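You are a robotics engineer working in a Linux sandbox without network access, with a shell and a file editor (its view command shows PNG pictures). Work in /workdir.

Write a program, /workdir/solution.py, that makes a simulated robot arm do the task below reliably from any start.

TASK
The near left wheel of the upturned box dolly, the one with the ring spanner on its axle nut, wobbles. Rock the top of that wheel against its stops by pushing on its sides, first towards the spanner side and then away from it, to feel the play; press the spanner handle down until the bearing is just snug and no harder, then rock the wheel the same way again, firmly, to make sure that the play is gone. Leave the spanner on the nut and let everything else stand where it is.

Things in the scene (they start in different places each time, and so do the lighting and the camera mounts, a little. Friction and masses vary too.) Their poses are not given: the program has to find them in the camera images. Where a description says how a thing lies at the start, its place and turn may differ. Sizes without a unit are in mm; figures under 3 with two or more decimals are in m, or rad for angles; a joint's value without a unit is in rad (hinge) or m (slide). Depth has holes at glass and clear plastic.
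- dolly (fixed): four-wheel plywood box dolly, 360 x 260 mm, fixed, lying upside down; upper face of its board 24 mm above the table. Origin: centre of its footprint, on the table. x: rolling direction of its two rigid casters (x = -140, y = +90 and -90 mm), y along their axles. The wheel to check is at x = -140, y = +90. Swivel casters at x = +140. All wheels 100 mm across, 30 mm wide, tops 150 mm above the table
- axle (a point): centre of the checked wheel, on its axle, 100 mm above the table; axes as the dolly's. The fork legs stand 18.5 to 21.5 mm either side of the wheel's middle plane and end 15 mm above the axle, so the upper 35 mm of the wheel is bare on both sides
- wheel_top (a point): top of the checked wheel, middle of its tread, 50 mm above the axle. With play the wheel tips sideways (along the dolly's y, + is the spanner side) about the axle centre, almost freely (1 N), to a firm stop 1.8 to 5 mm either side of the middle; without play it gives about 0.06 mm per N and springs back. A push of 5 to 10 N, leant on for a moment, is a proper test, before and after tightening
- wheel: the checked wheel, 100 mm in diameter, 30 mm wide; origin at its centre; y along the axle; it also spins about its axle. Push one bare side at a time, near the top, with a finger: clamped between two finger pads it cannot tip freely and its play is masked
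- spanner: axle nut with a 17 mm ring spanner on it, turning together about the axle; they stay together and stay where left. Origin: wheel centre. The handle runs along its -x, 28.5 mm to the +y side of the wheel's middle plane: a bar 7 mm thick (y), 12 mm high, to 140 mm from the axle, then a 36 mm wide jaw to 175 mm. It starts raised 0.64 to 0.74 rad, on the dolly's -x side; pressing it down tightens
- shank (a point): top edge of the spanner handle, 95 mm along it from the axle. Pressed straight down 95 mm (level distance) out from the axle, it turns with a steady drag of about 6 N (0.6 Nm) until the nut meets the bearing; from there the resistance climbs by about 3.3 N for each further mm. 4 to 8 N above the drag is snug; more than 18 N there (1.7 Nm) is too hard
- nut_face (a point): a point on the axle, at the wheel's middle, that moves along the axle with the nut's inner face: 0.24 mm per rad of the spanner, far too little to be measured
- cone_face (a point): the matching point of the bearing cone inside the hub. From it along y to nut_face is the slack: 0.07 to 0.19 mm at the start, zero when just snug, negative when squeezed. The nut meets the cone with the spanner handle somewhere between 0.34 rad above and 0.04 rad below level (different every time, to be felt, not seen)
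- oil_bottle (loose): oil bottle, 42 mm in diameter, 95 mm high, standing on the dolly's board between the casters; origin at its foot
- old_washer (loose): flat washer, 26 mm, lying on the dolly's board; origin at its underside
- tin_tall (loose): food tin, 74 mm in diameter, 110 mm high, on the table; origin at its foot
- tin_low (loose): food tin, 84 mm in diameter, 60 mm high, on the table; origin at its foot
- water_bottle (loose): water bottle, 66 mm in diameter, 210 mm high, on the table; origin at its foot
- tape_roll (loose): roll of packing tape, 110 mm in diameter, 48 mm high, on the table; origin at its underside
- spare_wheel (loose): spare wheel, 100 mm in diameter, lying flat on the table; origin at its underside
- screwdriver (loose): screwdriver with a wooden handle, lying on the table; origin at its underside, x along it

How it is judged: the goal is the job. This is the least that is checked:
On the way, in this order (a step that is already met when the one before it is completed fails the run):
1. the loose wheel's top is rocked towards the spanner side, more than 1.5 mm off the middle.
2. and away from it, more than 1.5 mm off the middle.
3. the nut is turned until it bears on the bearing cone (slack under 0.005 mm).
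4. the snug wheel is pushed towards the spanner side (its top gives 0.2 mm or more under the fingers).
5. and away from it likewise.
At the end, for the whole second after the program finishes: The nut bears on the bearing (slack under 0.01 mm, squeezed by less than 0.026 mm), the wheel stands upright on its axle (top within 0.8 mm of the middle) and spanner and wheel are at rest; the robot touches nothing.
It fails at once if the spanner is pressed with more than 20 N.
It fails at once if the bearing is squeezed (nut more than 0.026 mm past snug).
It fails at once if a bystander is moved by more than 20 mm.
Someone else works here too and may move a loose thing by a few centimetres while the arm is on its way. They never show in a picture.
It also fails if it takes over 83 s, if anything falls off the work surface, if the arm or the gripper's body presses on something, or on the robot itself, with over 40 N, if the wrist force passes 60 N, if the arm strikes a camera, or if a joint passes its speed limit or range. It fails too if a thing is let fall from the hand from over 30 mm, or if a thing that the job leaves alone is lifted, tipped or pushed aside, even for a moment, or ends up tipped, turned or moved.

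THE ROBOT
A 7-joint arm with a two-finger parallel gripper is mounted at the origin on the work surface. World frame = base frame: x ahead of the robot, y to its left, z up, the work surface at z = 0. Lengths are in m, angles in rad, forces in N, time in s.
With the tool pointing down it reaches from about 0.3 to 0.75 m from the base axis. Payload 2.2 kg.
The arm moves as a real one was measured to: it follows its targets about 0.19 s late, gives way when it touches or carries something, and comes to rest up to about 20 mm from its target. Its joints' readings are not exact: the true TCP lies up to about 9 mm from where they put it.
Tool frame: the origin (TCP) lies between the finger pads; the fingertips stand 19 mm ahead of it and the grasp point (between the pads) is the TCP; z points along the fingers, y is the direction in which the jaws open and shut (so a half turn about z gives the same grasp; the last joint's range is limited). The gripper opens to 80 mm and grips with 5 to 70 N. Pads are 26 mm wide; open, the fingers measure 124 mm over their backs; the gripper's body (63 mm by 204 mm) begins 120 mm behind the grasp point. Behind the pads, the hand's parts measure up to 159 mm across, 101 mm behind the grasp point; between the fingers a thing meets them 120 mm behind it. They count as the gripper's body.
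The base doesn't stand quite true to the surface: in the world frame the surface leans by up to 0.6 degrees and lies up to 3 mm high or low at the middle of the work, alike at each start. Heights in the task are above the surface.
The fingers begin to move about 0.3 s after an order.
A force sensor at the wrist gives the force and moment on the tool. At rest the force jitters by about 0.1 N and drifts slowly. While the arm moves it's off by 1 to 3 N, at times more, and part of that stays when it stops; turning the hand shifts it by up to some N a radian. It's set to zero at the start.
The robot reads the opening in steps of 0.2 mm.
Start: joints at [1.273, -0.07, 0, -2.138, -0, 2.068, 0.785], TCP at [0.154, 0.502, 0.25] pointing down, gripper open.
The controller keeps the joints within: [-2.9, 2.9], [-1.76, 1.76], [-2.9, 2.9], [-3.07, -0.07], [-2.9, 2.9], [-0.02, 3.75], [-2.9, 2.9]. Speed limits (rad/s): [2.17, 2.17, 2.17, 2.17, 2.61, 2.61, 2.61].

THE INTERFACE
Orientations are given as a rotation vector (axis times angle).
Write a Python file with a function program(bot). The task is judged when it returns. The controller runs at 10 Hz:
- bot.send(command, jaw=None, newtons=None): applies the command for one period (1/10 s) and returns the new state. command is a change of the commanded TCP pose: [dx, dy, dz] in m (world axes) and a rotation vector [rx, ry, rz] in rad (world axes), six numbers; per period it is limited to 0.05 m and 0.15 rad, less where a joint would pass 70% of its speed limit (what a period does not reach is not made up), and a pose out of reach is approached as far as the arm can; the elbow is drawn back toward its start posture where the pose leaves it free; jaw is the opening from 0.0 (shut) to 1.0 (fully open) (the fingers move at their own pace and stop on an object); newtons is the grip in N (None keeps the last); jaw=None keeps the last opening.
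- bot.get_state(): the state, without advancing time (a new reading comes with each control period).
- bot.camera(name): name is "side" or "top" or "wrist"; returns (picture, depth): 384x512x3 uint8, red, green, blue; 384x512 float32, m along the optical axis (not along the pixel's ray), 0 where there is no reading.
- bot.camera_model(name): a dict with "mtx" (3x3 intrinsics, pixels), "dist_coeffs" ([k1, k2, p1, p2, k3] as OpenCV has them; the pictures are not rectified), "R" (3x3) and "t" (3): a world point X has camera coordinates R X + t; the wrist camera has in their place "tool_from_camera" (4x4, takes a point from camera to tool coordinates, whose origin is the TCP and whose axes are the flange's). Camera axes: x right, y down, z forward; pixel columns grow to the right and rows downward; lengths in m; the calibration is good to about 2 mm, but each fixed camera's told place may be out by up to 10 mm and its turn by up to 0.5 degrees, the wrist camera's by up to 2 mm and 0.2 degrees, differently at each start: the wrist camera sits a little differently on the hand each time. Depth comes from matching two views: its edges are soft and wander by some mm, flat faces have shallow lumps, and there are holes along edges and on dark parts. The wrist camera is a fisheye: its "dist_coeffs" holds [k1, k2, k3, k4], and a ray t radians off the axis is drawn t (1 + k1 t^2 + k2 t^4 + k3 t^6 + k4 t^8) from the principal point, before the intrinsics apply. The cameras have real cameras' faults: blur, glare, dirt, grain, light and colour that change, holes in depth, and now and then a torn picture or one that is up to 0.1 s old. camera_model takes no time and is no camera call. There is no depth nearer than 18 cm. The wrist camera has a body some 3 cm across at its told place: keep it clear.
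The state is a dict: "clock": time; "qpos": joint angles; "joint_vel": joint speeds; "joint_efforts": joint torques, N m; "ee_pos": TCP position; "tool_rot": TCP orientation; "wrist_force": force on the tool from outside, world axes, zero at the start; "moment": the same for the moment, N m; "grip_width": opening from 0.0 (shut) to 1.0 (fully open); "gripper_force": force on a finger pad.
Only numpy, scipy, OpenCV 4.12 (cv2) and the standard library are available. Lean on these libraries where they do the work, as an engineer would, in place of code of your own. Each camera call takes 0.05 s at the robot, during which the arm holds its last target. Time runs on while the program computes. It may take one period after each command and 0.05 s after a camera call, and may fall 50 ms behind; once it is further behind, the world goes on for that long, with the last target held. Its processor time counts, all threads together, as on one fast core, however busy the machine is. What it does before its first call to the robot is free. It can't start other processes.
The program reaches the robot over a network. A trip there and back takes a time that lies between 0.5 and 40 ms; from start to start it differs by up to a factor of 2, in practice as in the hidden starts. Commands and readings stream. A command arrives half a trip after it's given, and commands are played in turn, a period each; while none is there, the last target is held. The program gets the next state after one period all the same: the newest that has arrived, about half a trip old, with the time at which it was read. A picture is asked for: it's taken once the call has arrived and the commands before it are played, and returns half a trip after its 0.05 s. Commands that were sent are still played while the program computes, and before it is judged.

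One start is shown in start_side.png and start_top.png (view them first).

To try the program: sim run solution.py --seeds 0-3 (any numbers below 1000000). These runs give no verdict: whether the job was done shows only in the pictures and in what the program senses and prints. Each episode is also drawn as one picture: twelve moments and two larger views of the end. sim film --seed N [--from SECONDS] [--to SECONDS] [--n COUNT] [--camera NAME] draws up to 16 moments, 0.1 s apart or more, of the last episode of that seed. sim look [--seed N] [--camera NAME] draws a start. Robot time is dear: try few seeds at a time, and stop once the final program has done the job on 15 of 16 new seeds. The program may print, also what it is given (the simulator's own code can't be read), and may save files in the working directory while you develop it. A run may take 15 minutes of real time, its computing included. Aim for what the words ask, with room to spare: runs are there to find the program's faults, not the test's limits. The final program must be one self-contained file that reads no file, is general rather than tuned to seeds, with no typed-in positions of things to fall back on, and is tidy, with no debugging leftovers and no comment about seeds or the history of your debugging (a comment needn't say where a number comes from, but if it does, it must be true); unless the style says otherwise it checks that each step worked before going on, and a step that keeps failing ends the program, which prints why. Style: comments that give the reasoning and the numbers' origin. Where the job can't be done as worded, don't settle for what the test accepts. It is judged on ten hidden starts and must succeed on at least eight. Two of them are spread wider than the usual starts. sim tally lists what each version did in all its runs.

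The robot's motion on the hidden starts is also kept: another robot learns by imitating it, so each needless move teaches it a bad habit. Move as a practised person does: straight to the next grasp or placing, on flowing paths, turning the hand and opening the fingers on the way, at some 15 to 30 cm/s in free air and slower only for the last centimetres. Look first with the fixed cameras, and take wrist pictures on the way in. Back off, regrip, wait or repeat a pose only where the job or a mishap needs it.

View /workdir/start_side.png

View /workdir/start_top.png

```bash
cd /workdir; ls -la; sim --help; sim run --help; sim look --help; sim film --help; nproc; python3 -V; python3 -c "import matplotlib; print('mpl')"
```

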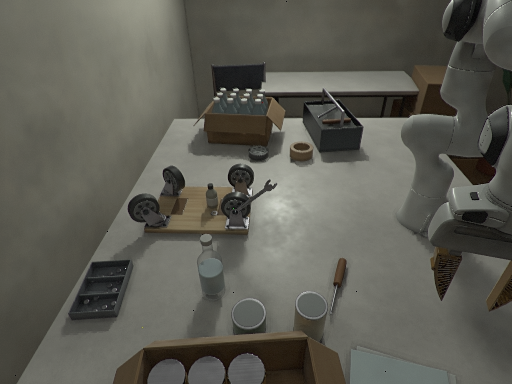

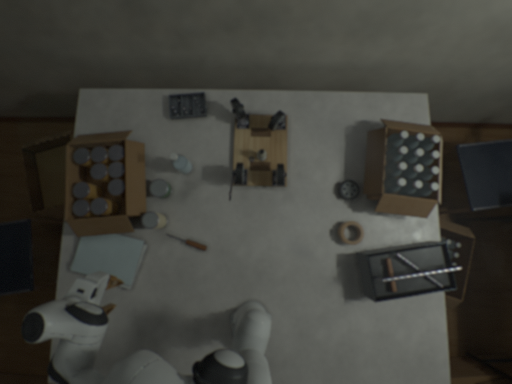

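```text
total 448
drwxr-xr-x  3 agent agent   4096 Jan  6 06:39 .
drwxr-xr-x 23 root  root    4096 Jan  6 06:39 ..
drwxr-xr-x  2 agent agent   4096 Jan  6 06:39 pics
-rw-r--r--  1 agent agent 239703 Jan  1  1970 start_side.png
-rw-r--r--  1 agent agent 203032 Jan  1  1970 start_top.png
usage: sim [-h] {run,look,film,tally} ...

positional arguments:
  {run,look,film,tally}

options:
  -h, --help            show this help message and exit
usage: sim run [-h] [--seeds SEEDS] [--film] program

positional arguments:
  program

options:
  -h, --help     show this help message and exit
  --seeds SEEDS
  --film
usage: sim look [-h] [--seed SEED] [--camera CAMERA]

options:
  -h, --help       show this help message and exit
  --seed SEED
  --camera CAMERA
usage: sim film [-h] [--seed SEED] [--from START] [--to STOP] [--n N]
                [--camera CAMERA]

options:
  -h, --help       show this help message and exit
  --seed SEED
  --from START
  --to STOP
  --n N
  --camera CAMERA
4
Python 3.13.15
Traceback (most recent call last):
  File "<string>", line 1, in <module>
    import matplotlib; print('mpl')
    ^^^^^^^^^^^^^^^^^
ModuleNotFoundError: No module named 'matplotlib'
```

```bash
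cd /workdir; ls pics; mkdir -p data; cat > probe.py <<'E'
import numpy as np, pickle, time
def program(bot):
    d={'state':bot.get_state()}
    for n in ['side','top','wrist']:
        d[n]=[bot.camera(n) for _ in range(2)]
        d[n+'_m']=bot.camera_model(n)
    print(d['state'])
    for n in ['side','top','wrist']: print(n,d[n+'_m'])
    pickle.dump(d,open('data/p_%d.pkl'%time.time_ns(),'wb'))
E
sim run probe.py --seeds 0-5; ls data pics; python3 -c "import cv2,scipy,numpy; print(cv2.__version__,scipy.__version__,numpy.__version__)"
```

```text
seed 0: ran (1.66 s)
  peaks (forces smoothed over 0.04 s; joint_speed as a share of its limit): {'wrist_N': 0.04, 'joint_speed': 0.0}
  printed:
    {'clock': 0.0, 'qpos': array([ 1.27299848e+00, -6.26137311e-02,  3.08061303e-06, -2.14007305e+00,
            4.15719064e-08,  2.06738721e+00,  7.85002777e-01]), 'joint_vel': array([-0.00068491, -0.00048534, -0.00048517, -0.00050526,  0.00012875,
            0.00125657,  0.00017077]), 'joint_efforts': array([ -0.19543086, -29.06870433,  -0.22519226,  23.72861379,
             0.56289576,   2.72667013,   0.05260125]), 'ee_pos': array([0.15357179, 0.50036153, 0.24516631]), 'tool_rot': array([ 2.52157518,  1.8637385 , -0.01269872]), 'wrist_force': array([0., 0., 0.]), 'moment': array([-0.00242657, -0.0015696 , -0.00364995]), 'gripper_force': 0.0, 'grip_width': 1.0009068322981365}
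    side {'mtx': array([[328.04266667,   0.        , 255.5       ],
           [  0.        , 328.04266667, 191.5       ],
           [  0.        ,   0.        ,   1.        ]]), 'dist_coeffs': array([0., 0., 0., 0., 0.]), 'R': array([[-0.99727241, -0.0689385 ,  0.02636705],
           [-0.06077872,  0.56434281, -0.82330015],
           [ 0.04187702, -0.82265708, -0.56699351]]), 't': array([0.5707253 , 0.14503095, 1.15538891])}
    top {'mtx': array([[265.82857143,   0.        , 259.61428571],
           [  0.        , 265.82857143, 192.64285714],
           [  0.        ,   0.        ,   1.        ]]), 'dist_coeffs': array([-0.0238,  0.    ,  0.    ,  0.    ,  0.    ]), 'R': array([[-0.01012257, -0.99993966,  0.00426811],
           [-0.98503613,  0.00923711, -0.17210024],
           [ 0.17205043, -0.00594633, -0.9850702 ]]), 't': array([-0.03078763,  0.59038157,  1.15861064])}
    wrist {'mtx': array([[142.98666667,   0.        , 254.71066667],
           [  0.        , 142.98666667, 194.26266667],
           [  0.        ,   0.        ,   1.        ]]), 'dist_coeffs': array([ 0.07309, -0.02829,  0.00296, -0.00042]), 'tool_from_camera': array([[ 3.25056392e-04, -9.67157790e-01, -2.54176519e-01,
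             7.57883665e-02],
           [ 9.99999879e-01,  2.20559320e-04,  4.39618452e-04,
             1.03377509e-02],
           [-3.69119411e-04, -2.54176631e-01,  9.67157745e-01,
            -1.67055338e-01],
           [ 0.00000000e+00,  0.00000000e+00,  0.00000000e+00,
             1.00000000e+00]])}
seed 1: ran (1.7 s)
  peaks (forces smoothed over 0.04 s; joint_speed as a share of its limit): {'wrist_N': 0.04, 'joint_speed': 0.0}
  printed:
    {'clock': 0.0, 'qpos': array([ 1.27300037e+00, -6.26119947e-02,  4.38236668e-07, -2.14007493e+00,
            5.76811268e-07,  2.06739222e+00,  7.84999032e-01]), 'joint_vel': array([-0.00057629, -0.00020949,  0.00093191,  0.0001373 ,  0.00022198,
            0.00069278,  0.00038357]), 'joint_efforts': array([ -0.19038381, -29.03114948,  -0.20713827,  23.77331864,
             0.59634914,   2.74109383,   0.05201325]), 'ee_pos': array([0.1535722 , 0.50036198, 0.24516496]), 'tool_rot': array([ 2.52157372,  1.86374277, -0.01269759]), 'wrist_force': array([0., 0., 0.]), 'moment': array([ 0.0036018 , -0.00824076,  0.00243811]), 'gripper_force': 0.0, 'grip_width': 1.0009068322981365}
    side {'mtx': array([[328.04266667,   0.        , 255.5       ],
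           [  0.        , 328.04266667, 191.5       ],
           [  0.        ,   0.        ,   1.        ]]), 'dist_coeffs': array([0., 0., 0., 0., 0.]), 'R': array([[-0.99918822, -0.03903493, -0.00995887],
           [-0.01415718,  0.57167999, -0.82035454],
           [ 0.03771577, -0.8195476 , -0.57176853]]), 't': array([0.57264564, 0.11565259, 1.17833821])}
    top {'mtx': array([[265.82857143,   0.        , 259.61428571],
           [  0.        , 265.82857143, 192.64285714],
           [  0.        ,   0.        ,   1.        ]]), 'dist_coeffs': array([-0.0238,  0.    ,  0.    ,  0.    ,  0.    ]), 'R': array([[-1.97353869e-02, -9.99796207e-01, -4.24953484e-03],
           [-9.83346638e-01,  2.01783736e-02, -1.80616229e-01],
           [ 1.80665169e-01,  6.14234638e-04, -9.83544467e-01]]), 't': array([-0.00475881,  0.58168709,  1.17534636])}
    wrist {'mtx': array([[142.98666667,   0.        , 254.71066667],
           [  0.        , 142.98666667, 194.26266667],
           [  0.        ,   0.        ,   1.        ]]), 'dist_coeffs': array([ 0.07309, -0.02829,  0.00296, -0.00042]), 'tool_from_camera': array([[ 3.25056392e-04, -9.67157790e-01, -2.54176519e-01,
             7.57881954e-02],
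           [ 9.99999879e-01,  2.20559320e-04,  4.39618452e-04,
             1.03392738e-02],
           [-3.69119411e-04, -2.54176631e-01,  9.67157745e-01,
            -1.67052758e-01],
           [ 0.00000000e+00,  0.00000000e+00,  0.00000000e+00,
             1.00000000e+00]])}
seed 2: ran (1.67 s)
  peaks (forces smoothed over 0.04 s; joint_speed as a share of its limit): {'wrist_N': 0.04, 'joint_speed': 0.0}
  printed:
    {'clock': 0.0, 'qpos': array([ 1.27300292e+00, -6.26119298e-02,  1.65685357e-06, -2.14007322e+00,
           -1.48461498e-06,  2.06739374e+00,  7.85000295e-01]), 'joint_vel': array([ 5.20859340e-04,  8.68556354e-05,  5.75084265e-04, -1.04675214e-03,
            1.30291499e-04,  3.13789121e-04,  1.53972849e-04]), 'joint_efforts': array([-1.96108367e-01, -2.90656206e+01, -2.63266967e-01,  2.37282042e+01,
            5.73184308e-01,  2.72921893e+00,  1.19797448e-02]), 'ee_pos': array([0.15357108, 0.50036352, 0.24516585]), 'tool_rot': array([ 2.52157076,  1.8637474 , -0.01269182]), 'wrist_force': array([0., 0., 0.]), 'moment': array([ 0.0009071 ,  0.00473241, -0.00257745]), 'gripper_force': 0.0, 'grip_width': 1.0009068322981365}
    side {'mtx': array([[328.04266667,   0.        , 255.5       ],
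           [  0.        , 328.04266667, 191.5       ],
           [  0.        ,   0.        ,   1.        ]]), 'dist_coeffs': array([0., 0., 0., 0., 0.]), 'R': array([[-0.99698743, -0.07721941,  0.00729516],
           [-0.05062324,  0.57656022, -0.81548489],
           [ 0.05876516, -0.81339749, -0.57873239]]), 't': array([0.59119571, 0.14115676, 1.18531559])}
    top {'mtx': array([[265.82857143,   0.        , 259.61428571],
           [  0.        , 265.82857143, 192.64285714],
           [  0.        ,   0.        ,   1.        ]]), 'dist_coeffs': array([-0.0238,  0.    ,  0.    ,  0.    ,  0.    ]), 'R': array([[ 0.01391396, -0.99947211,  0.02935829],
           [-0.98397594, -0.01890609, -0.17729608],
           [ 0.17775754, -0.02642096, -0.98371957]]), 't': array([-0.04466351,  0.59380712,  1.18335918])}
    wrist {'mtx': array([[142.98666667,   0.        , 254.71066667],
           [  0.        , 142.98666667, 194.26266667],
           [  0.        ,   0.        ,   1.        ]]), 'dist_coeffs': array([ 0.07309, -0.02829,  0.00296, -0.00042]), 'tool_from_camera': array([[ 3.25056392e-04, -9.67157790e-01, -2.54176519e-01,
             7.57922128e-02],
           [ 9.99999879e-01,  2.20559320e-04,  4.39618452e-04,
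             1.03391064e-02],
           [-3.69119411e-04, -2.54176631e-01,  9.67157745e-01,
            -1.67048855e-01],
           [ 0.00000000e+00,  0.00000000e+00,  0.00000000e+00,
             1.00000000e+00]])}
seed 3: ran (1.68 s)
  peaks (forces smoothed over 0.04 s; joint_speed as a share of its limit): {'wrist_N': 0.04, 'joint_speed': 0.0}
  printed:
    {'clock': 0.0, 'qpos': array([ 1.27300109e+00, -6.26122708e-02, -2.35596492e-07, -2.14007344e+00,
            3.12692359e-06,  2.06739122e+00,  7.85000892e-01]), 'joint_vel': array([ 1.33151069e-04,  2.33447328e-04, -1.66138187e-05, -8.73815207e-04,
           -2.29559003e-04, -3.22948935e-04,  5.71117824e-05]), 'joint_efforts': array([ -0.1579804 , -29.04958335,  -0.24365999,  23.69390709,
             0.57220795,   2.75101671,   0.0598511 ]), 'ee_pos': array([0.15357175, 0.50036247, 0.24516571]), 'tool_rot': array([ 2.52157839,  1.86374029, -0.01269874]), 'wrist_force': array([0., 0., 0.]), 'moment': array([-0.00239716, -0.00333248, -0.00509594]), 'gripper_force': 0.0, 'grip_width': 1.0009068322981365}
    side {'mtx': array([[328.04266667,   0.        , 255.5       ],
           [  0.        , 328.04266667, 191.5       ],
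           [  0.        ,   0.        ,   1.        ]]), 'dist_coeffs': array([0., 0., 0., 0., 0.]), 'R': array([[-0.99787979, -0.06364158,  0.01362635],
           [-0.04580172,  0.53792991, -0.84174439],
           [ 0.04623992, -0.84058382, -0.53970428]]), 't': array([0.55715801, 0.16147401, 1.17428625])}
    top {'mtx': array([[265.82857143,   0.        , 259.61428571],
           [  0.        , 265.82857143, 192.64285714],
           [  0.        ,   0.        ,   1.        ]]), 'dist_coeffs': array([-0.0238,  0.    ,  0.    ,  0.    ,  0.    ]), 'R': array([[ 0.02329035, -0.99972707, -0.00182835],
           [-0.9890073 , -0.02277341, -0.14610245],
           [ 0.14602094,  0.00521103, -0.98926777]]), 't': array([-0.02538489,  0.56809998,  1.2006449 ])}
    wrist {'mtx': array([[142.98666667,   0.        , 254.71066667],
           [  0.        , 142.98666667, 194.26266667],
           [  0.        ,   0.        ,   1.        ]]), 'dist_coeffs': array([ 0.07309, -0.02829,  0.00296, -0.00042]), 'tool_from_camera': array([[ 3.25056392e-04, -9.67157790e-01, -2.54176519e-01,
             7.57893214e-02],
           [ 9.99999879e-01,  2.20559320e-04,  4.39618452e-04,
             1.03380132e-02],
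           [-3.69119411e-04, -2.54176631e-01,  9.67157745e-01,
            -1.67053870e-01],
           [ 0.00000000e+00,  0.00000000e+00,  0.00000000e+00,
             1.00000000e+00]])}
seed 4: ran (1.69 s)
  peaks (forces smoothed over 0.04 s; joint_speed as a share of its limit): {'wrist_N': 0.04, 'joint_speed': 0.0}
  printed:
    {'clock': 0.0, 'qpos': array([ 1.27300082e+00, -6.26119149e-02,  1.12181272e-06, -2.14007192e+00,
            9.72052162e-07,  2.06739109e+00,  7.84996781e-01]), 'joint_vel': array([-1.56904859e-04, -5.07559733e-04, -2.11027770e-04, -3.30086073e-04,
            5.53104802e-05, -1.98026146e-05,  5.51859760e-05]), 'joint_efforts': array([-1.82631156e-01, -2.90960139e+01, -2.57383754e-01,  2.37350913e+01,
            5.55123782e-01,  2.77865913e+00,  2.88208677e-03]), 'ee_pos': array([0.15357182, 0.50036303, 0.24516621]), 'tool_rot': array([ 2.52157182,  1.86374759, -0.01269561]), 'wrist_force': array([0., 0., 0.]), 'moment': array([ 0.00946529, -0.00679837,  0.01016464]), 'gripper_force': 0.0, 'grip_width': 1.0009068322981365}
    side {'mtx': array([[328.04266667,   0.        , 255.5       ],
           [  0.        , 328.04266667, 191.5       ],
           [  0.        ,   0.        ,   1.        ]]), 'dist_coeffs': array([0., 0., 0., 0., 0.]), 'R': array([[-0.99967192, -0.02126056,  0.01428441],
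           [-0.02397885,  0.58077475, -0.81371107],
           [ 0.00900393, -0.81378663, -0.58109402]]), 't': array([0.55246876, 0.13614131, 1.18063286])}
    top {'mtx': array([[265.82857143,   0.        , 259.61428571],
           [  0.        , 265.82857143, 192.64285714],
           [  0.        ,   0.        ,   1.        ]]), 'dist_coeffs': array([-0.0238,  0.    ,  0.    ,  0.    ,  0.    ]), 'R': array([[ 0.00906712, -0.9998946 , -0.01133895],
           [-0.98330508, -0.00685464, -0.18183545],
           [ 0.18173856,  0.01279837, -0.98326359]]), 't': array([-0.01985253,  0.58480924,  1.17628638])}
    wrist {'mtx': array([[142.98666667,   0.        , 254.71066667],
           [  0.        , 142.98666667, 194.26266667],
           [  0.        ,   0.        ,   1.        ]]), 'dist_coeffs': array([ 0.07309, -0.02829,  0.00296, -0.00042]), 'tool_from_camera': array([[ 3.25056392e-04, -9.67157790e-01, -2.54176519e-01,
             7.57868799e-02],
           [ 9.99999879e-01,  2.20559320e-04,  4.39618452e-04,
             1.03400478e-02],
           [-3.69119411e-04, -2.54176631e-01,  9.67157745e-01,
            -1.67052722e-01],
           [ 0.00000000e+00,  0.00000000e+00,  0.00000000e+00,
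             1.00000000e+00]])}
seed 5: ran (1.68 s)
  peaks (forces smoothed over 0.04 s; joint_speed as a share of its limit): {'wrist_N': 0.04, 'joint_speed': 0.0}
  printed:
    {'clock': 0.0, 'qpos': array([ 1.27300123e+00, -6.26139240e-02,  6.29140678e-07, -2.14007633e+00,
            1.33198724e-06,  2.06738871e+00,  7.84996207e-01]), 'joint_vel': array([-3.06464591e-04, -8.36124844e-04,  3.55830297e-04, -5.16838509e-04,
            9.78383361e-05, -8.07803847e-04, -3.75454066e-04]), 'joint_efforts': array([ -0.16696712, -29.10513532,  -0.22296414,  23.67662081,
             0.54834692,   2.71989224,   0.06792682]), 'ee_pos': array([0.1535711 , 0.50036082, 0.24516503]), 'tool_rot': array([ 2.52156944,  1.86374645, -0.01270195]), 'wrist_force': array([0., 0., 0.]), 'moment': array([-0.00079993,  0.00214115,  0.00343228]), 'gripper_force': 0.0, 'grip_width': 1.0009068322981365}
    side {'mtx': array([[328.04266667,   0.        , 255.5       ],
           [  0.        , 328.04266667, 191.5       ],
           [  0.        ,   0.        ,   1.        ]]), 'dist_coeffs': array([0., 0., 0., 0., 0.]), 'R': array([[-0.99856281, -0.05092644, -0.01669754],
           [-0.01479848,  0.56144586, -0.82738114],
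           [ 0.05151034, -0.82594494, -0.56139259]]), 't': array([0.56934176, 0.13910733, 1.17122368])}
    top {'mtx': array([[265.82857143,   0.        , 259.61428571],
           [  0.        , 265.82857143, 192.64285714],
           [  0.        ,   0.        ,   1.        ]]), 'dist_coeffs': array([-0.0238,  0.    ,  0.    ,  0.    ,  0.    ]), 'R': array([[-0.01861343, -0.99963782,  0.01943652],
           [-0.98547302,  0.01506055, -0.16916295],
           [ 0.16880895, -0.02230287, -0.98539643]]), 't': array([-0.02411183,  0.57792765,  1.17028489])}
    wrist {'mtx': array([[142.98666667,   0.        , 254.71066667],
           [  0.        , 142.98666667, 194.26266667],
           [  0.        ,   0.        ,   1.        ]]), 'dist_coeffs': array([ 0.07309, -0.02829,  0.00296, -0.00042]), 'tool_from_camera': array([[ 3.25056392e-04, -9.67157790e-01, -2.54176519e-01,
             7.57923949e-02],
           [ 9.99999879e-01,  2.20559320e-04,  4.39618452e-04,
             1.03380437e-02],
           [-3.69119411e-04, -2.54176631e-01,  9.67157745e-01,
            -1.67050599e-01],
           [ 0.00000000e+00,  0.00000000e+00,  0.00000000e+00,
             1.00000000e+00]])}
6 run
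data:
p_1799217583930313965.pkl
p_1799217583954571202.pkl
p_1799217584199723748.pkl
p_1799217584261231652.pkl
p_1799217587985978436.pkl
p_1799217588527381373.pkl

pics:
4.12.0 1.16.1 2.3.5
```

```bash
cd /workdir; cat > v.py <<'E'
import pickle,glob,cv2,numpy as np
fs=sorted(glob.glob('data/p_*.pkl'))
D=[pickle.load(open(f,'rb')) for f in fs]
rows=[]
for d in D:
    rows.append(np.hstack([d[n][0][0][...,::-1] for n in ['side','top','wrist']]))
cv2.imwrite('pics/a.png',np.vstack(rows[:3]));cv2.imwrite('pics/b.png',np.vstack(rows[3:]))
def cloud(d,n):
    m=d[n+'_m'];im,dep=d[n][0]
    u,v=np.meshgrid(np.arange(512),np.arange(384))
    p=cv2.undistortPoints(np.stack([u,v],-1).reshape(-1,1,2).astype(float),m['mtx'],m['dist_coeffs']).reshape(384,512,2)
    P=np.dstack([p*dep[...,None],dep]); return (P-m['t'])@m['R']
rows=[]
for d in D[:3]:
    r=[]
    for n,sl in [('side',np.s_[130:280,100:320]),('top',np.s_[80:230,150:370])]:
        W=cloud(d,n); h=cv2.applyColorMap(np.clip((W[...,2]+.02)/.24*255,0,255).astype(np.uint8),cv2.COLORMAP_TURBO); h[d[n][0][1]==0]=0
        r+= [cv2.resize(x[sl],None,fx=2.2,fy=2.2,interpolation=cv2.INTER_NEAREST) for x in (d[n][0][0][...,::-1],h)]
    rows.append(np.hstack(r))
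cv2.imwrite('pics/c.png',np.vstack(rows))
E
python3 v.py
```

View /workdir/pics/a.png

View /workdir/pics/b.png

View /workdir/pics/c.png

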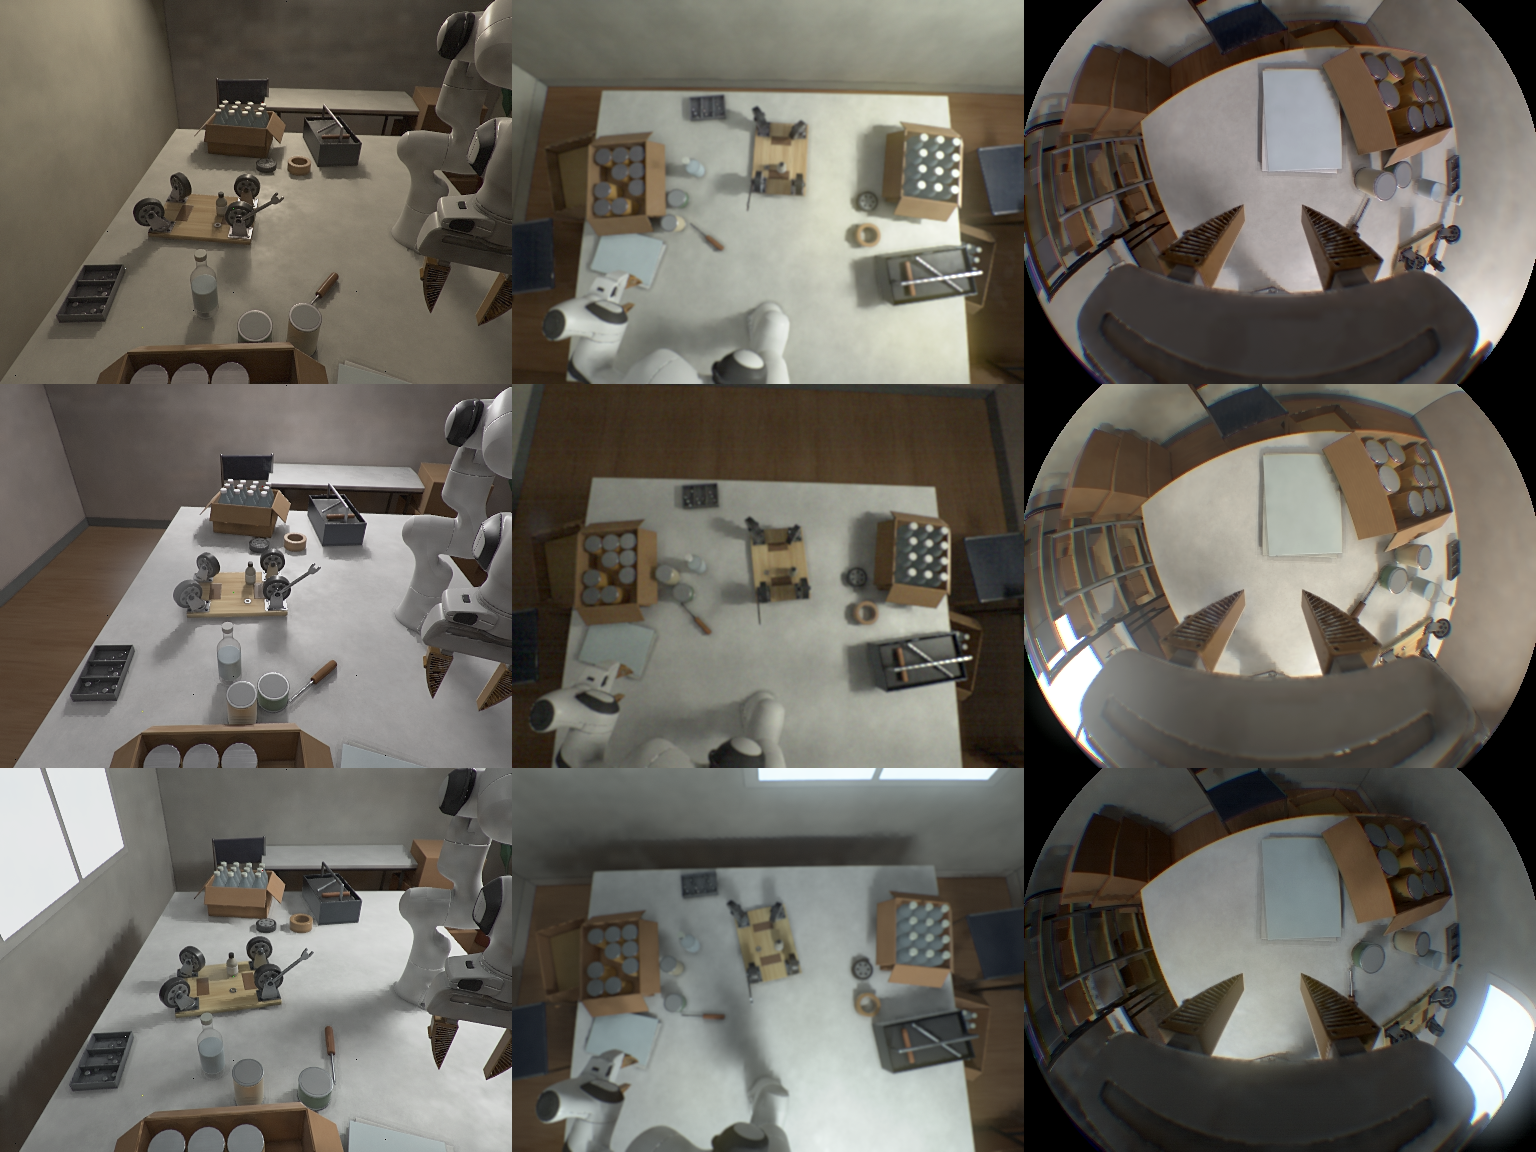

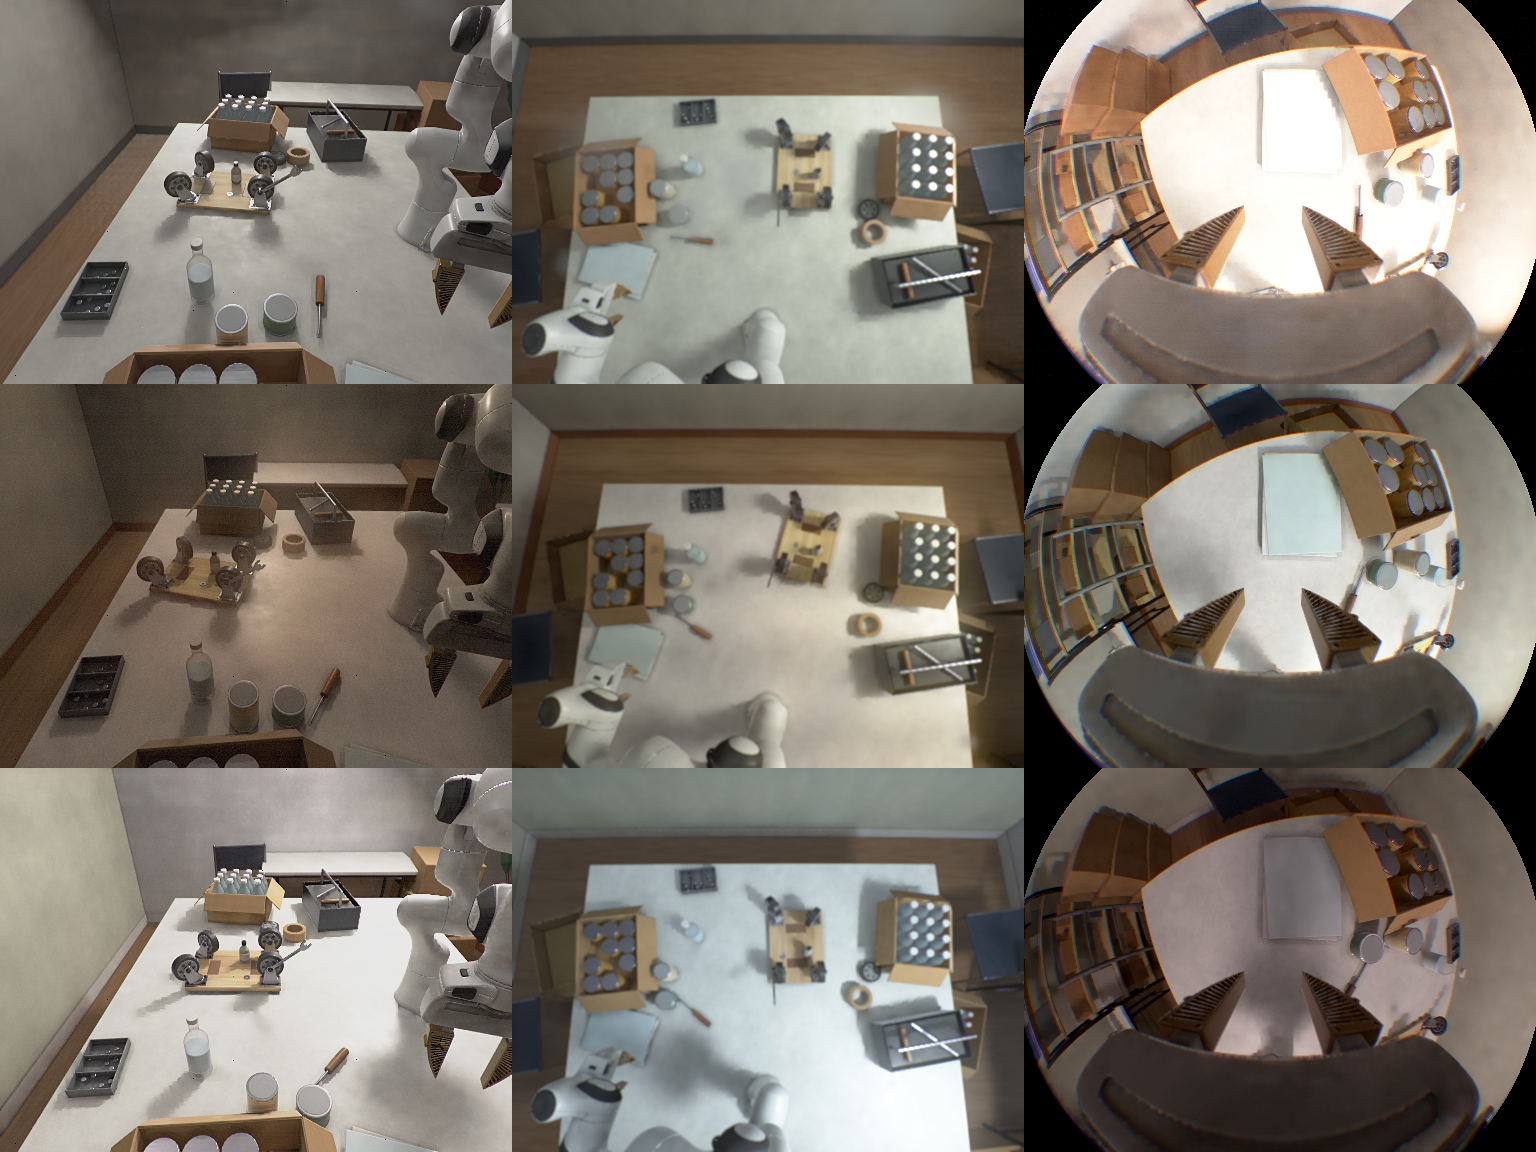

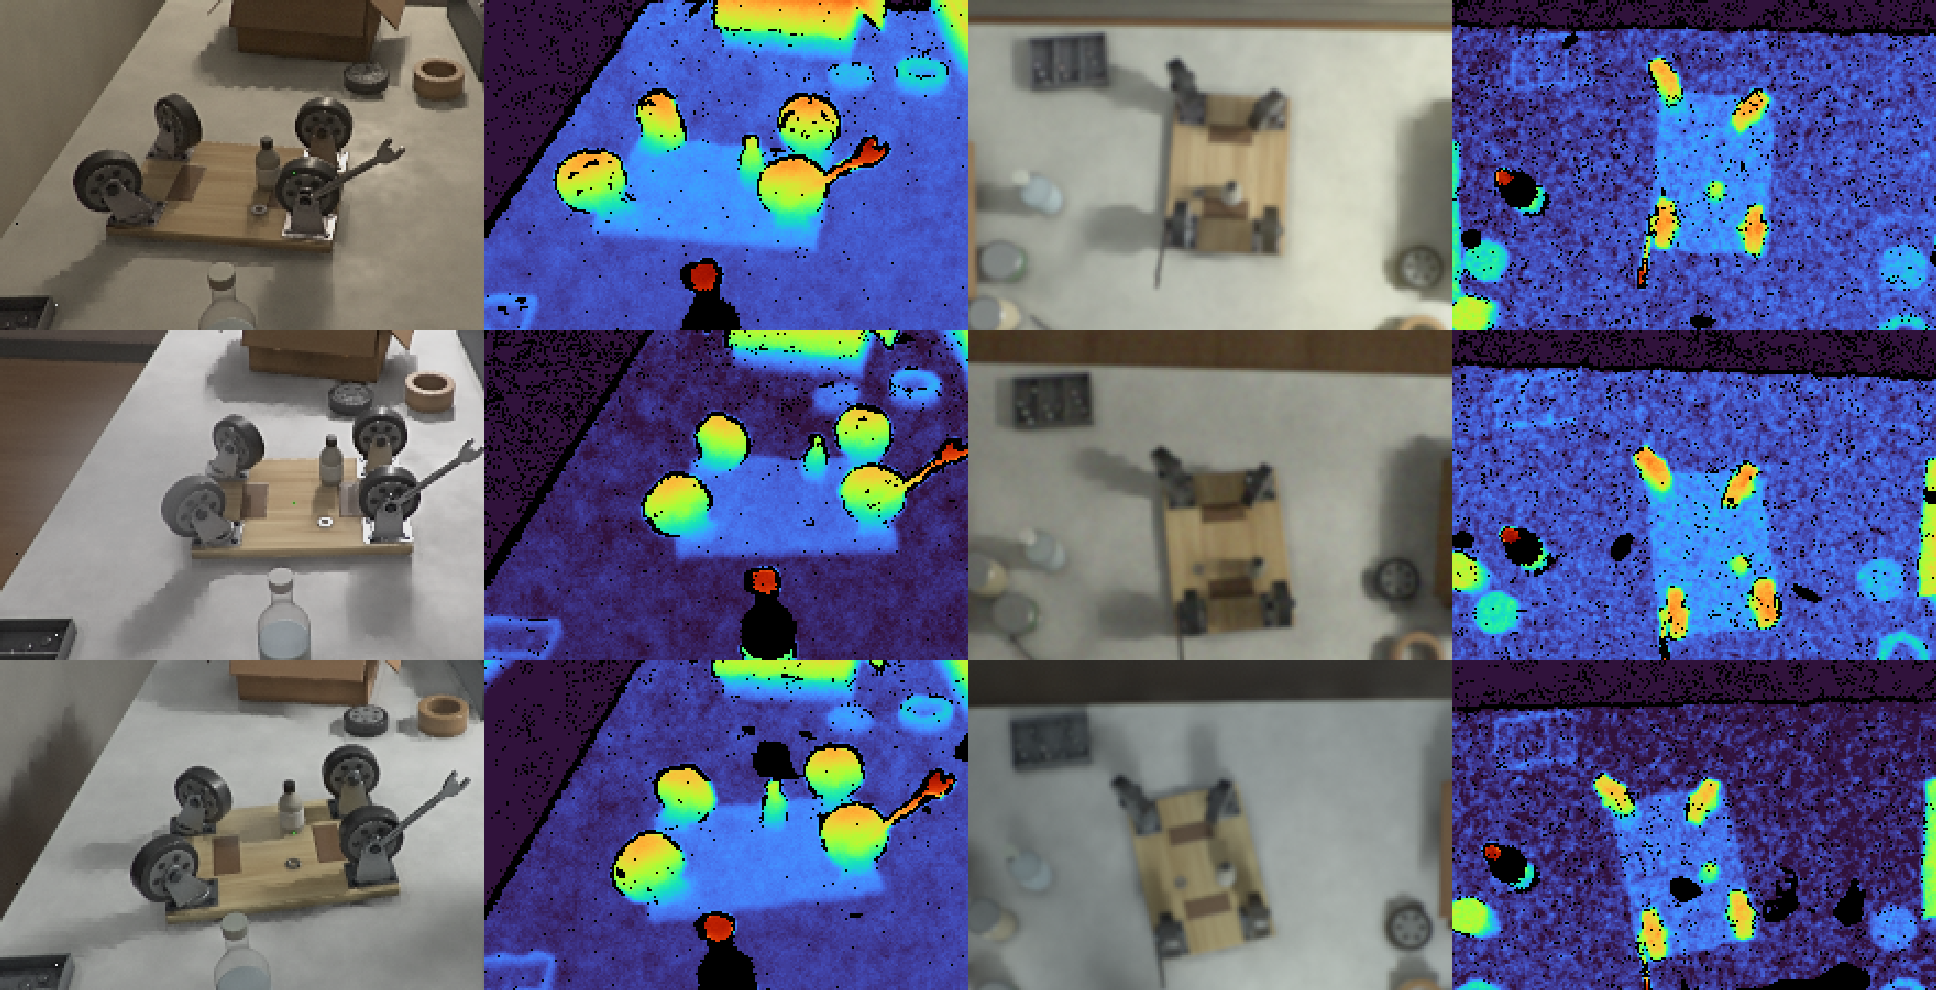

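```bash
cd /workdir; cat > perc.py <<'E'
import cv2, numpy as np
from scipy.spatial.transform import Rotation as Rot
from scipy.optimize import least_squares
cv2.setNumThreads(1)
def rays(m,step=1):
    u,v=np.meshgrid(np.arange(0,512,step),np.arange(0,384,step))
    px=np.stack([u,v],-1).reshape(-1,1,2).astype(float)
    if 'tool_from_camera' in m:
        p=cv2.fisheye.undistortPoints(px,m['mtx'],m['dist_coeffs'])
    else: p=cv2.undistortPoints(px,m['mtx'],m['dist_coeffs'])
    p=p.reshape(*u.shape,2)
    return np.dstack([p,np.ones(u.shape)])
def fixed_cloud(dep,m):
    P=(rays(m)*dep[...,None])[dep>0]
    P=(P-m['t'])@m['R']
    P=P[(P[:,0]>.15)&(P[:,0]<1.15)&(abs(P[:,1])<.65)&(P[:,2]>-.05)&(P[:,2]<.3)]
    Q=P[::7]; A=np.c_[Q[:,:2],np.ones(len(Q))]; c=np.array([0,0,np.median(Q[:,2])])
    for tol in (.02,.012,.008,.008):
        k=abs(Q[:,2]-A@c)<tol; c=np.linalg.lstsq(A[k],Q[k,2],rcond=None)[0]
    P[:,2]-=P[:,:2]@c[:2]+c[2]
    return P,c
CELL=.008
def search(P):
    lo=np.array([.15,-.65]); shape=(126,163)
    ij=((P[:,:2]-lo)/CELL).astype(int)
    H=np.full(shape,-1,np.float32); np.maximum.at(H,(ij[:,0],ij[:,1]),P[:,2].astype(np.float32))
    maps=np.dstack([(H>-1)&(H<.013),(H>=.013)&(H<.04),(H>.11)&(H<.165),(H>.14)&(H<.25)]).astype(np.float32)
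    n=36; g=np.mgrid[-n:n+1,-n:n+1]*CELL
    best=(-1,)
    pad=cv2.copyMakeBorder(maps,n,n,n,n,cv2.BORDER_CONSTANT)
    for yaw in np.arange(-1.2,1.21,.1):
        x=np.cos(yaw)*g[0]+np.sin(yaw)*g[1]; y=-np.sin(yaw)*g[0]+np.cos(yaw)*g[1]
        board=(abs(x)<.18)&(abs(y)<.13)
        T=[~board&(abs(x)<.21)&(abs(y)<.16),board,(abs(x+.14)<.04)&(abs(abs(y)-.09)<.014),(abs(x+.235)<.04)&(abs(y-.1185)<.008)]
        T=np.dstack([t*w/t.sum() for t,w in zip(T,(1,1,1,.5))]).astype(np.float32)
        s=cv2.matchTemplate(pad,T,cv2.TM_CCORR)
        i=np.unravel_index(s.argmax(),s.shape)
        if s[i]>best[0]: best=(s[i],lo+(np.array(i)+.5)*CELL,yaw)
    s,c,yaw=best
    return s,np.r_[c+Rz(yaw)[:2,:2]@[-.14,.09],.1,yaw,.69]
def Rz(a): return np.array([[np.cos(a),-np.sin(a),0],[np.sin(a),np.cos(a),0],[0,0,1]])
def box(*d):
    d=np.array(d); return np.linalg.norm(np.maximum(d,0),axis=0)+np.minimum(d.max(0),0)
def parts(P,p):
    x,y,z=((P-p[:3])@Rz(p[3])).T
    r=np.hypot(x,z); yy=abs(y+.09)-.09
    a=-x*np.cos(p[4])+z*np.sin(p[4]); b=x*np.sin(p[4])+z*np.cos(p[4])
    e=.004
    return np.array([box(r-.05+e,abs(yy)-.015+e)-e,
      box(abs(x)-.016+.3*(z-.015),abs(abs(yy)-.02)-.0015,z-.015),
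      box(abs(a-.07)-.07,abs(b)-.006,abs(y-.0285)-.0035),
      box(abs(a-.1575)-.0175,abs(b)-.018,abs(y-.0285)-.0035),
      box(abs(x-.14)-.18,abs(y+.09)-.13,z+.076), z+.1])
def fit(P,p,gates=(.02,.008)):
    for gate in gates:
        L=(P-p[:3])@Rz(p[3])
        Q=P[(L[:,0]>-.19)&(L[:,0]<.08)&(L[:,1]>-.23)&(L[:,1]<.06)&(L[:,2]>-.01)]
        Q=Q[abs(parts(Q,p).min(0))<gate]
        r=least_squares(lambda q:parts(Q,q).min(0),p,loss='soft_l1',f_scale=.002,x_scale=[1,1,1,8,8],max_nfev=12)
        p=r.x
    return p,len(Q),np.median(abs(r.fun))
if __name__=='__main__':
    import pickle,glob,time
    np.set_printoptions(precision=4,suppress=True)
    for f in sorted(glob.glob('data/p_*.pkl')):
        d=pickle.load(open(f,'rb')); t=time.process_time()
        C=[fixed_cloud(d[n][0][1],d[n+'_m']) for n in ('top','side')]
        t1=time.process_time()
        s,p=search(np.vstack([c[0] for c in C])); t2=time.process_time()
        print(s,p,search(C[0][0])[0],search(C[1][0])[0],t1-t,t2-t1)
        for P,c in C:
            t=time.process_time();print('  ',fit(P,p),c,time.process_time()-t)
E
OMP_NUM_THREADS=1 python3 perc.py
```

```text
2.7426186 [0.606 0.06  0.1   0.    0.69 ] 2.4910018 2.1962714 0.04915509899999998 0.122280697
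   (array([ 0.6081,  0.0497,  0.0985, -0.029 ,  0.5889]), 343, np.float64(0.0022533844855117963)) [-0.0085 -0.0071  0.0053] 0.013366755999999924
   (array([ 0.609 ,  0.0579,  0.0992, -0.0413,  0.6686]), 911, np.float64(0.0016843353246193478)) [-0.0041 -0.0108  0.0052] 0.015633345999999992
2.6752448 [0.5109 0.0064 0.1    0.2    0.69  ] 2.5432763 2.24365 0.046323238000000044 0.12033028700000004
   (array([0.5162, 0.0038, 0.0987, 0.1121, 0.589 ]), 373, np.float64(0.001894448442430044)) [-0.0026 -0.0012  0.0047] 0.011150643999999987
   (array([0.5197, 0.0018, 0.0986, 0.1244, 0.703 ]), 822, np.float64(0.0016681350629318742)) [ 0.0006  0.0011 -0.0141] 0.018525566999999965
2.595568 [0.5137 0.0546 0.1    0.3    0.69  ] 2.4611816 2.2122154 0.040146915000000005 0.12424409799999991
   (array([0.5243, 0.0666, 0.1001, 0.2118, 0.4868]), 387, np.float64(0.0019393977595220189)) [-0.0097  0.0059 -0.0043] 0.015647595999999986
   (array([0.5312, 0.052 , 0.0987, 0.1982, 0.6782]), 919, np.float64(0.0018411205698073002)) [-0.0102 -0.004   0.0008] 0.022293348000000046
2.6679175 [ 0.558 -0.084  0.1    0.     0.69 ] 2.603139 2.0942526 0.04132588500000001 0.126526739
   (array([ 0.5708, -0.0945,  0.0989, -0.0584,  0.5477]), 401, np.float64(0.001926672608083213)) [-0.0074 -0.0004  0.0029] 0.01319770500000006
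   (array([ 0.5624, -0.0889,  0.0995, -0.0614,  0.6586]), 727, np.float64(0.0020394930204617606)) [-0.0136  0.0014  0.0008] 0.02060493799999996
2.7174168 [ 0.6427 -0.058   0.1    -0.2     0.69  ] 2.4669595 2.2529857 0.04481822699999993 0.11946590599999984
   (array([ 0.6448, -0.0635,  0.0977, -0.2623,  0.5735]), 353, np.float64(0.0020249951747909334)) [-0.0096 -0.0016 -0.0054] 0.016397317000000022
   (array([ 0.6527, -0.0618,  0.0974, -0.2332,  0.6619]), 788, np.float64(0.0017506470626820604)) [-0.0108  0.0014 -0.0032] 0.017558866999999978
2.7468333 [ 0.518 -0.06   0.1    0.     0.69 ] 2.3782678 2.147202 0.04652012800000005 0.12232335699999997
   (array([ 0.5156, -0.0662,  0.0982, -0.0054,  0.6892]), 310, np.float64(0.002264771243779943)) [-0.0072 -0.0022 -0.005 ] 0.010411853999999998
   (array([ 0.518 , -0.0627,  0.0962,  0.0171,  0.7199]), 739, np.float64(0.001905326375390884)) [-0.0051  0.0022 -0.0015] 0.016633907000000114
```

```bash
cd /workdir; (sed '/^if __name__/,$d' perc.py; cat <<'E'
import pickle,time
def program(bot):
    log=[];pics=[]
    s=bot.get_state()
    M={n:bot.camera_model(n) for n in ('top','side','wrist')}
    D={n:bot.camera(n) for n in ('top','side')}
    C=[fixed_cloud(D[n][1],M[n]) for n in ('top','side')]
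    sc,p=search(np.vstack([c[0] for c in C]))
    ps=[fit(c[0],p)[0] for c in C]; p=np.mean(ps,0); print(ps)
    st={'c':np.array([.154,.502,.25]),'yaw':1.273}
    def go(t,yaw=None,jaw=None):
        yaw=st['yaw'] if yaw is None else yaw
        s=bot.send(np.r_[t-st['c'],0,0,yaw-st['yaw']],jaw=jaw); st['c']=np.array(t);st['yaw']=yaw
        log.append((st['c'].copy(),yaw,s)); return s
    def mv(t,n,yaw=None,jaw=None,hold=0):
        a=st['c'].copy();y0=st['yaw'];yaw=y0 if yaw is None else yaw
        for i in range(1,n+1):
            u=i/n;u=u*u*(3-2*u); go(a+(np.array(t)-a)*u,y0+(yaw-y0)*u,jaw)
        for i in range(hold): go(st['c'])
    def pic(n='wrist'):
        a=bot.get_state();im=bot.camera(n);pics.append((n,a,bot.get_state(),im))
    mv([.2,.45,.3],8)
    mv([p[0],p[1]+.05,.3],28,p[3],hold=8);pic()
    mv([p[0],p[1],.26],8,hold=8);pic()
    mv([p[0],p[1],.22],8,hold=8);pic()
    mv([p[0],p[1],.19],8,hold=8);pic();pic('side')
    c=st['c'].copy()
    for ax in (1,2):
        for sg in (1,-1):
            for i in range(20):
                c[ax]+=sg*.0008;go(c.copy())
            mv(c,1,hold=4)
    mv([p[0],p[1],.22],8,jaw=0,hold=14);pic();pic('side')
    pickle.dump(dict(log=log,pics=pics,M=M,ps=ps),open('data/e_%d.pkl'%time.time_ns(),'wb'))
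E
) > e1.py; sim run e1.py --seeds 0-2; ls pics
```

```text
seed 0: ran (23.48 s, 0.23 s of it while the program computed)
  peaks (forces smoothed over 0.04 s; joint_speed as a share of its limit): {'wrist_N': 0.91, 'joint_speed': 0.22}
  printed:
    [array([ 0.57164047, -0.09347766,  0.09880115, -0.05144497,  0.52619688]), array([ 0.56517284, -0.0882964 ,  0.09870964, -0.05146495,  0.66546959])]
seed 1: ran (23.51 s, 0.22 s of it while the program computed)
  peaks (forces smoothed over 0.04 s; joint_speed as a share of its limit): {'wrist_N': 0.91, 'joint_speed': 0.17}
  printed:
    [array([0.52026405, 0.06581287, 0.10084395, 0.22049521, 0.55966998]), array([0.53132441, 0.05249125, 0.09827939, 0.21129125, 0.68437676])]
seed 2: ran (23.48 s, 0.22 s of it while the program computed)
  peaks (forces smoothed over 0.04 s; joint_speed as a share of its limit): {'wrist_N': 0.92, 'joint_speed': 0.19}
  printed:
    [array([0.51461574, 0.00270981, 0.09836356, 0.13317488, 0.60806124]), array([0.51972139, 0.00238431, 0.09851667, 0.12891932, 0.67797136])]
seed 0 drawn, picture: /workdir/pics/film_9_0.png
seed 1 drawn, picture: /workdir/pics/film_9_1.png
seed 2 drawn, picture: /workdir/pics/film_9_2.png
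3 run
a.png
b.png
c.png
film_9_0.png
film_9_1.png
film_9_2.png
```

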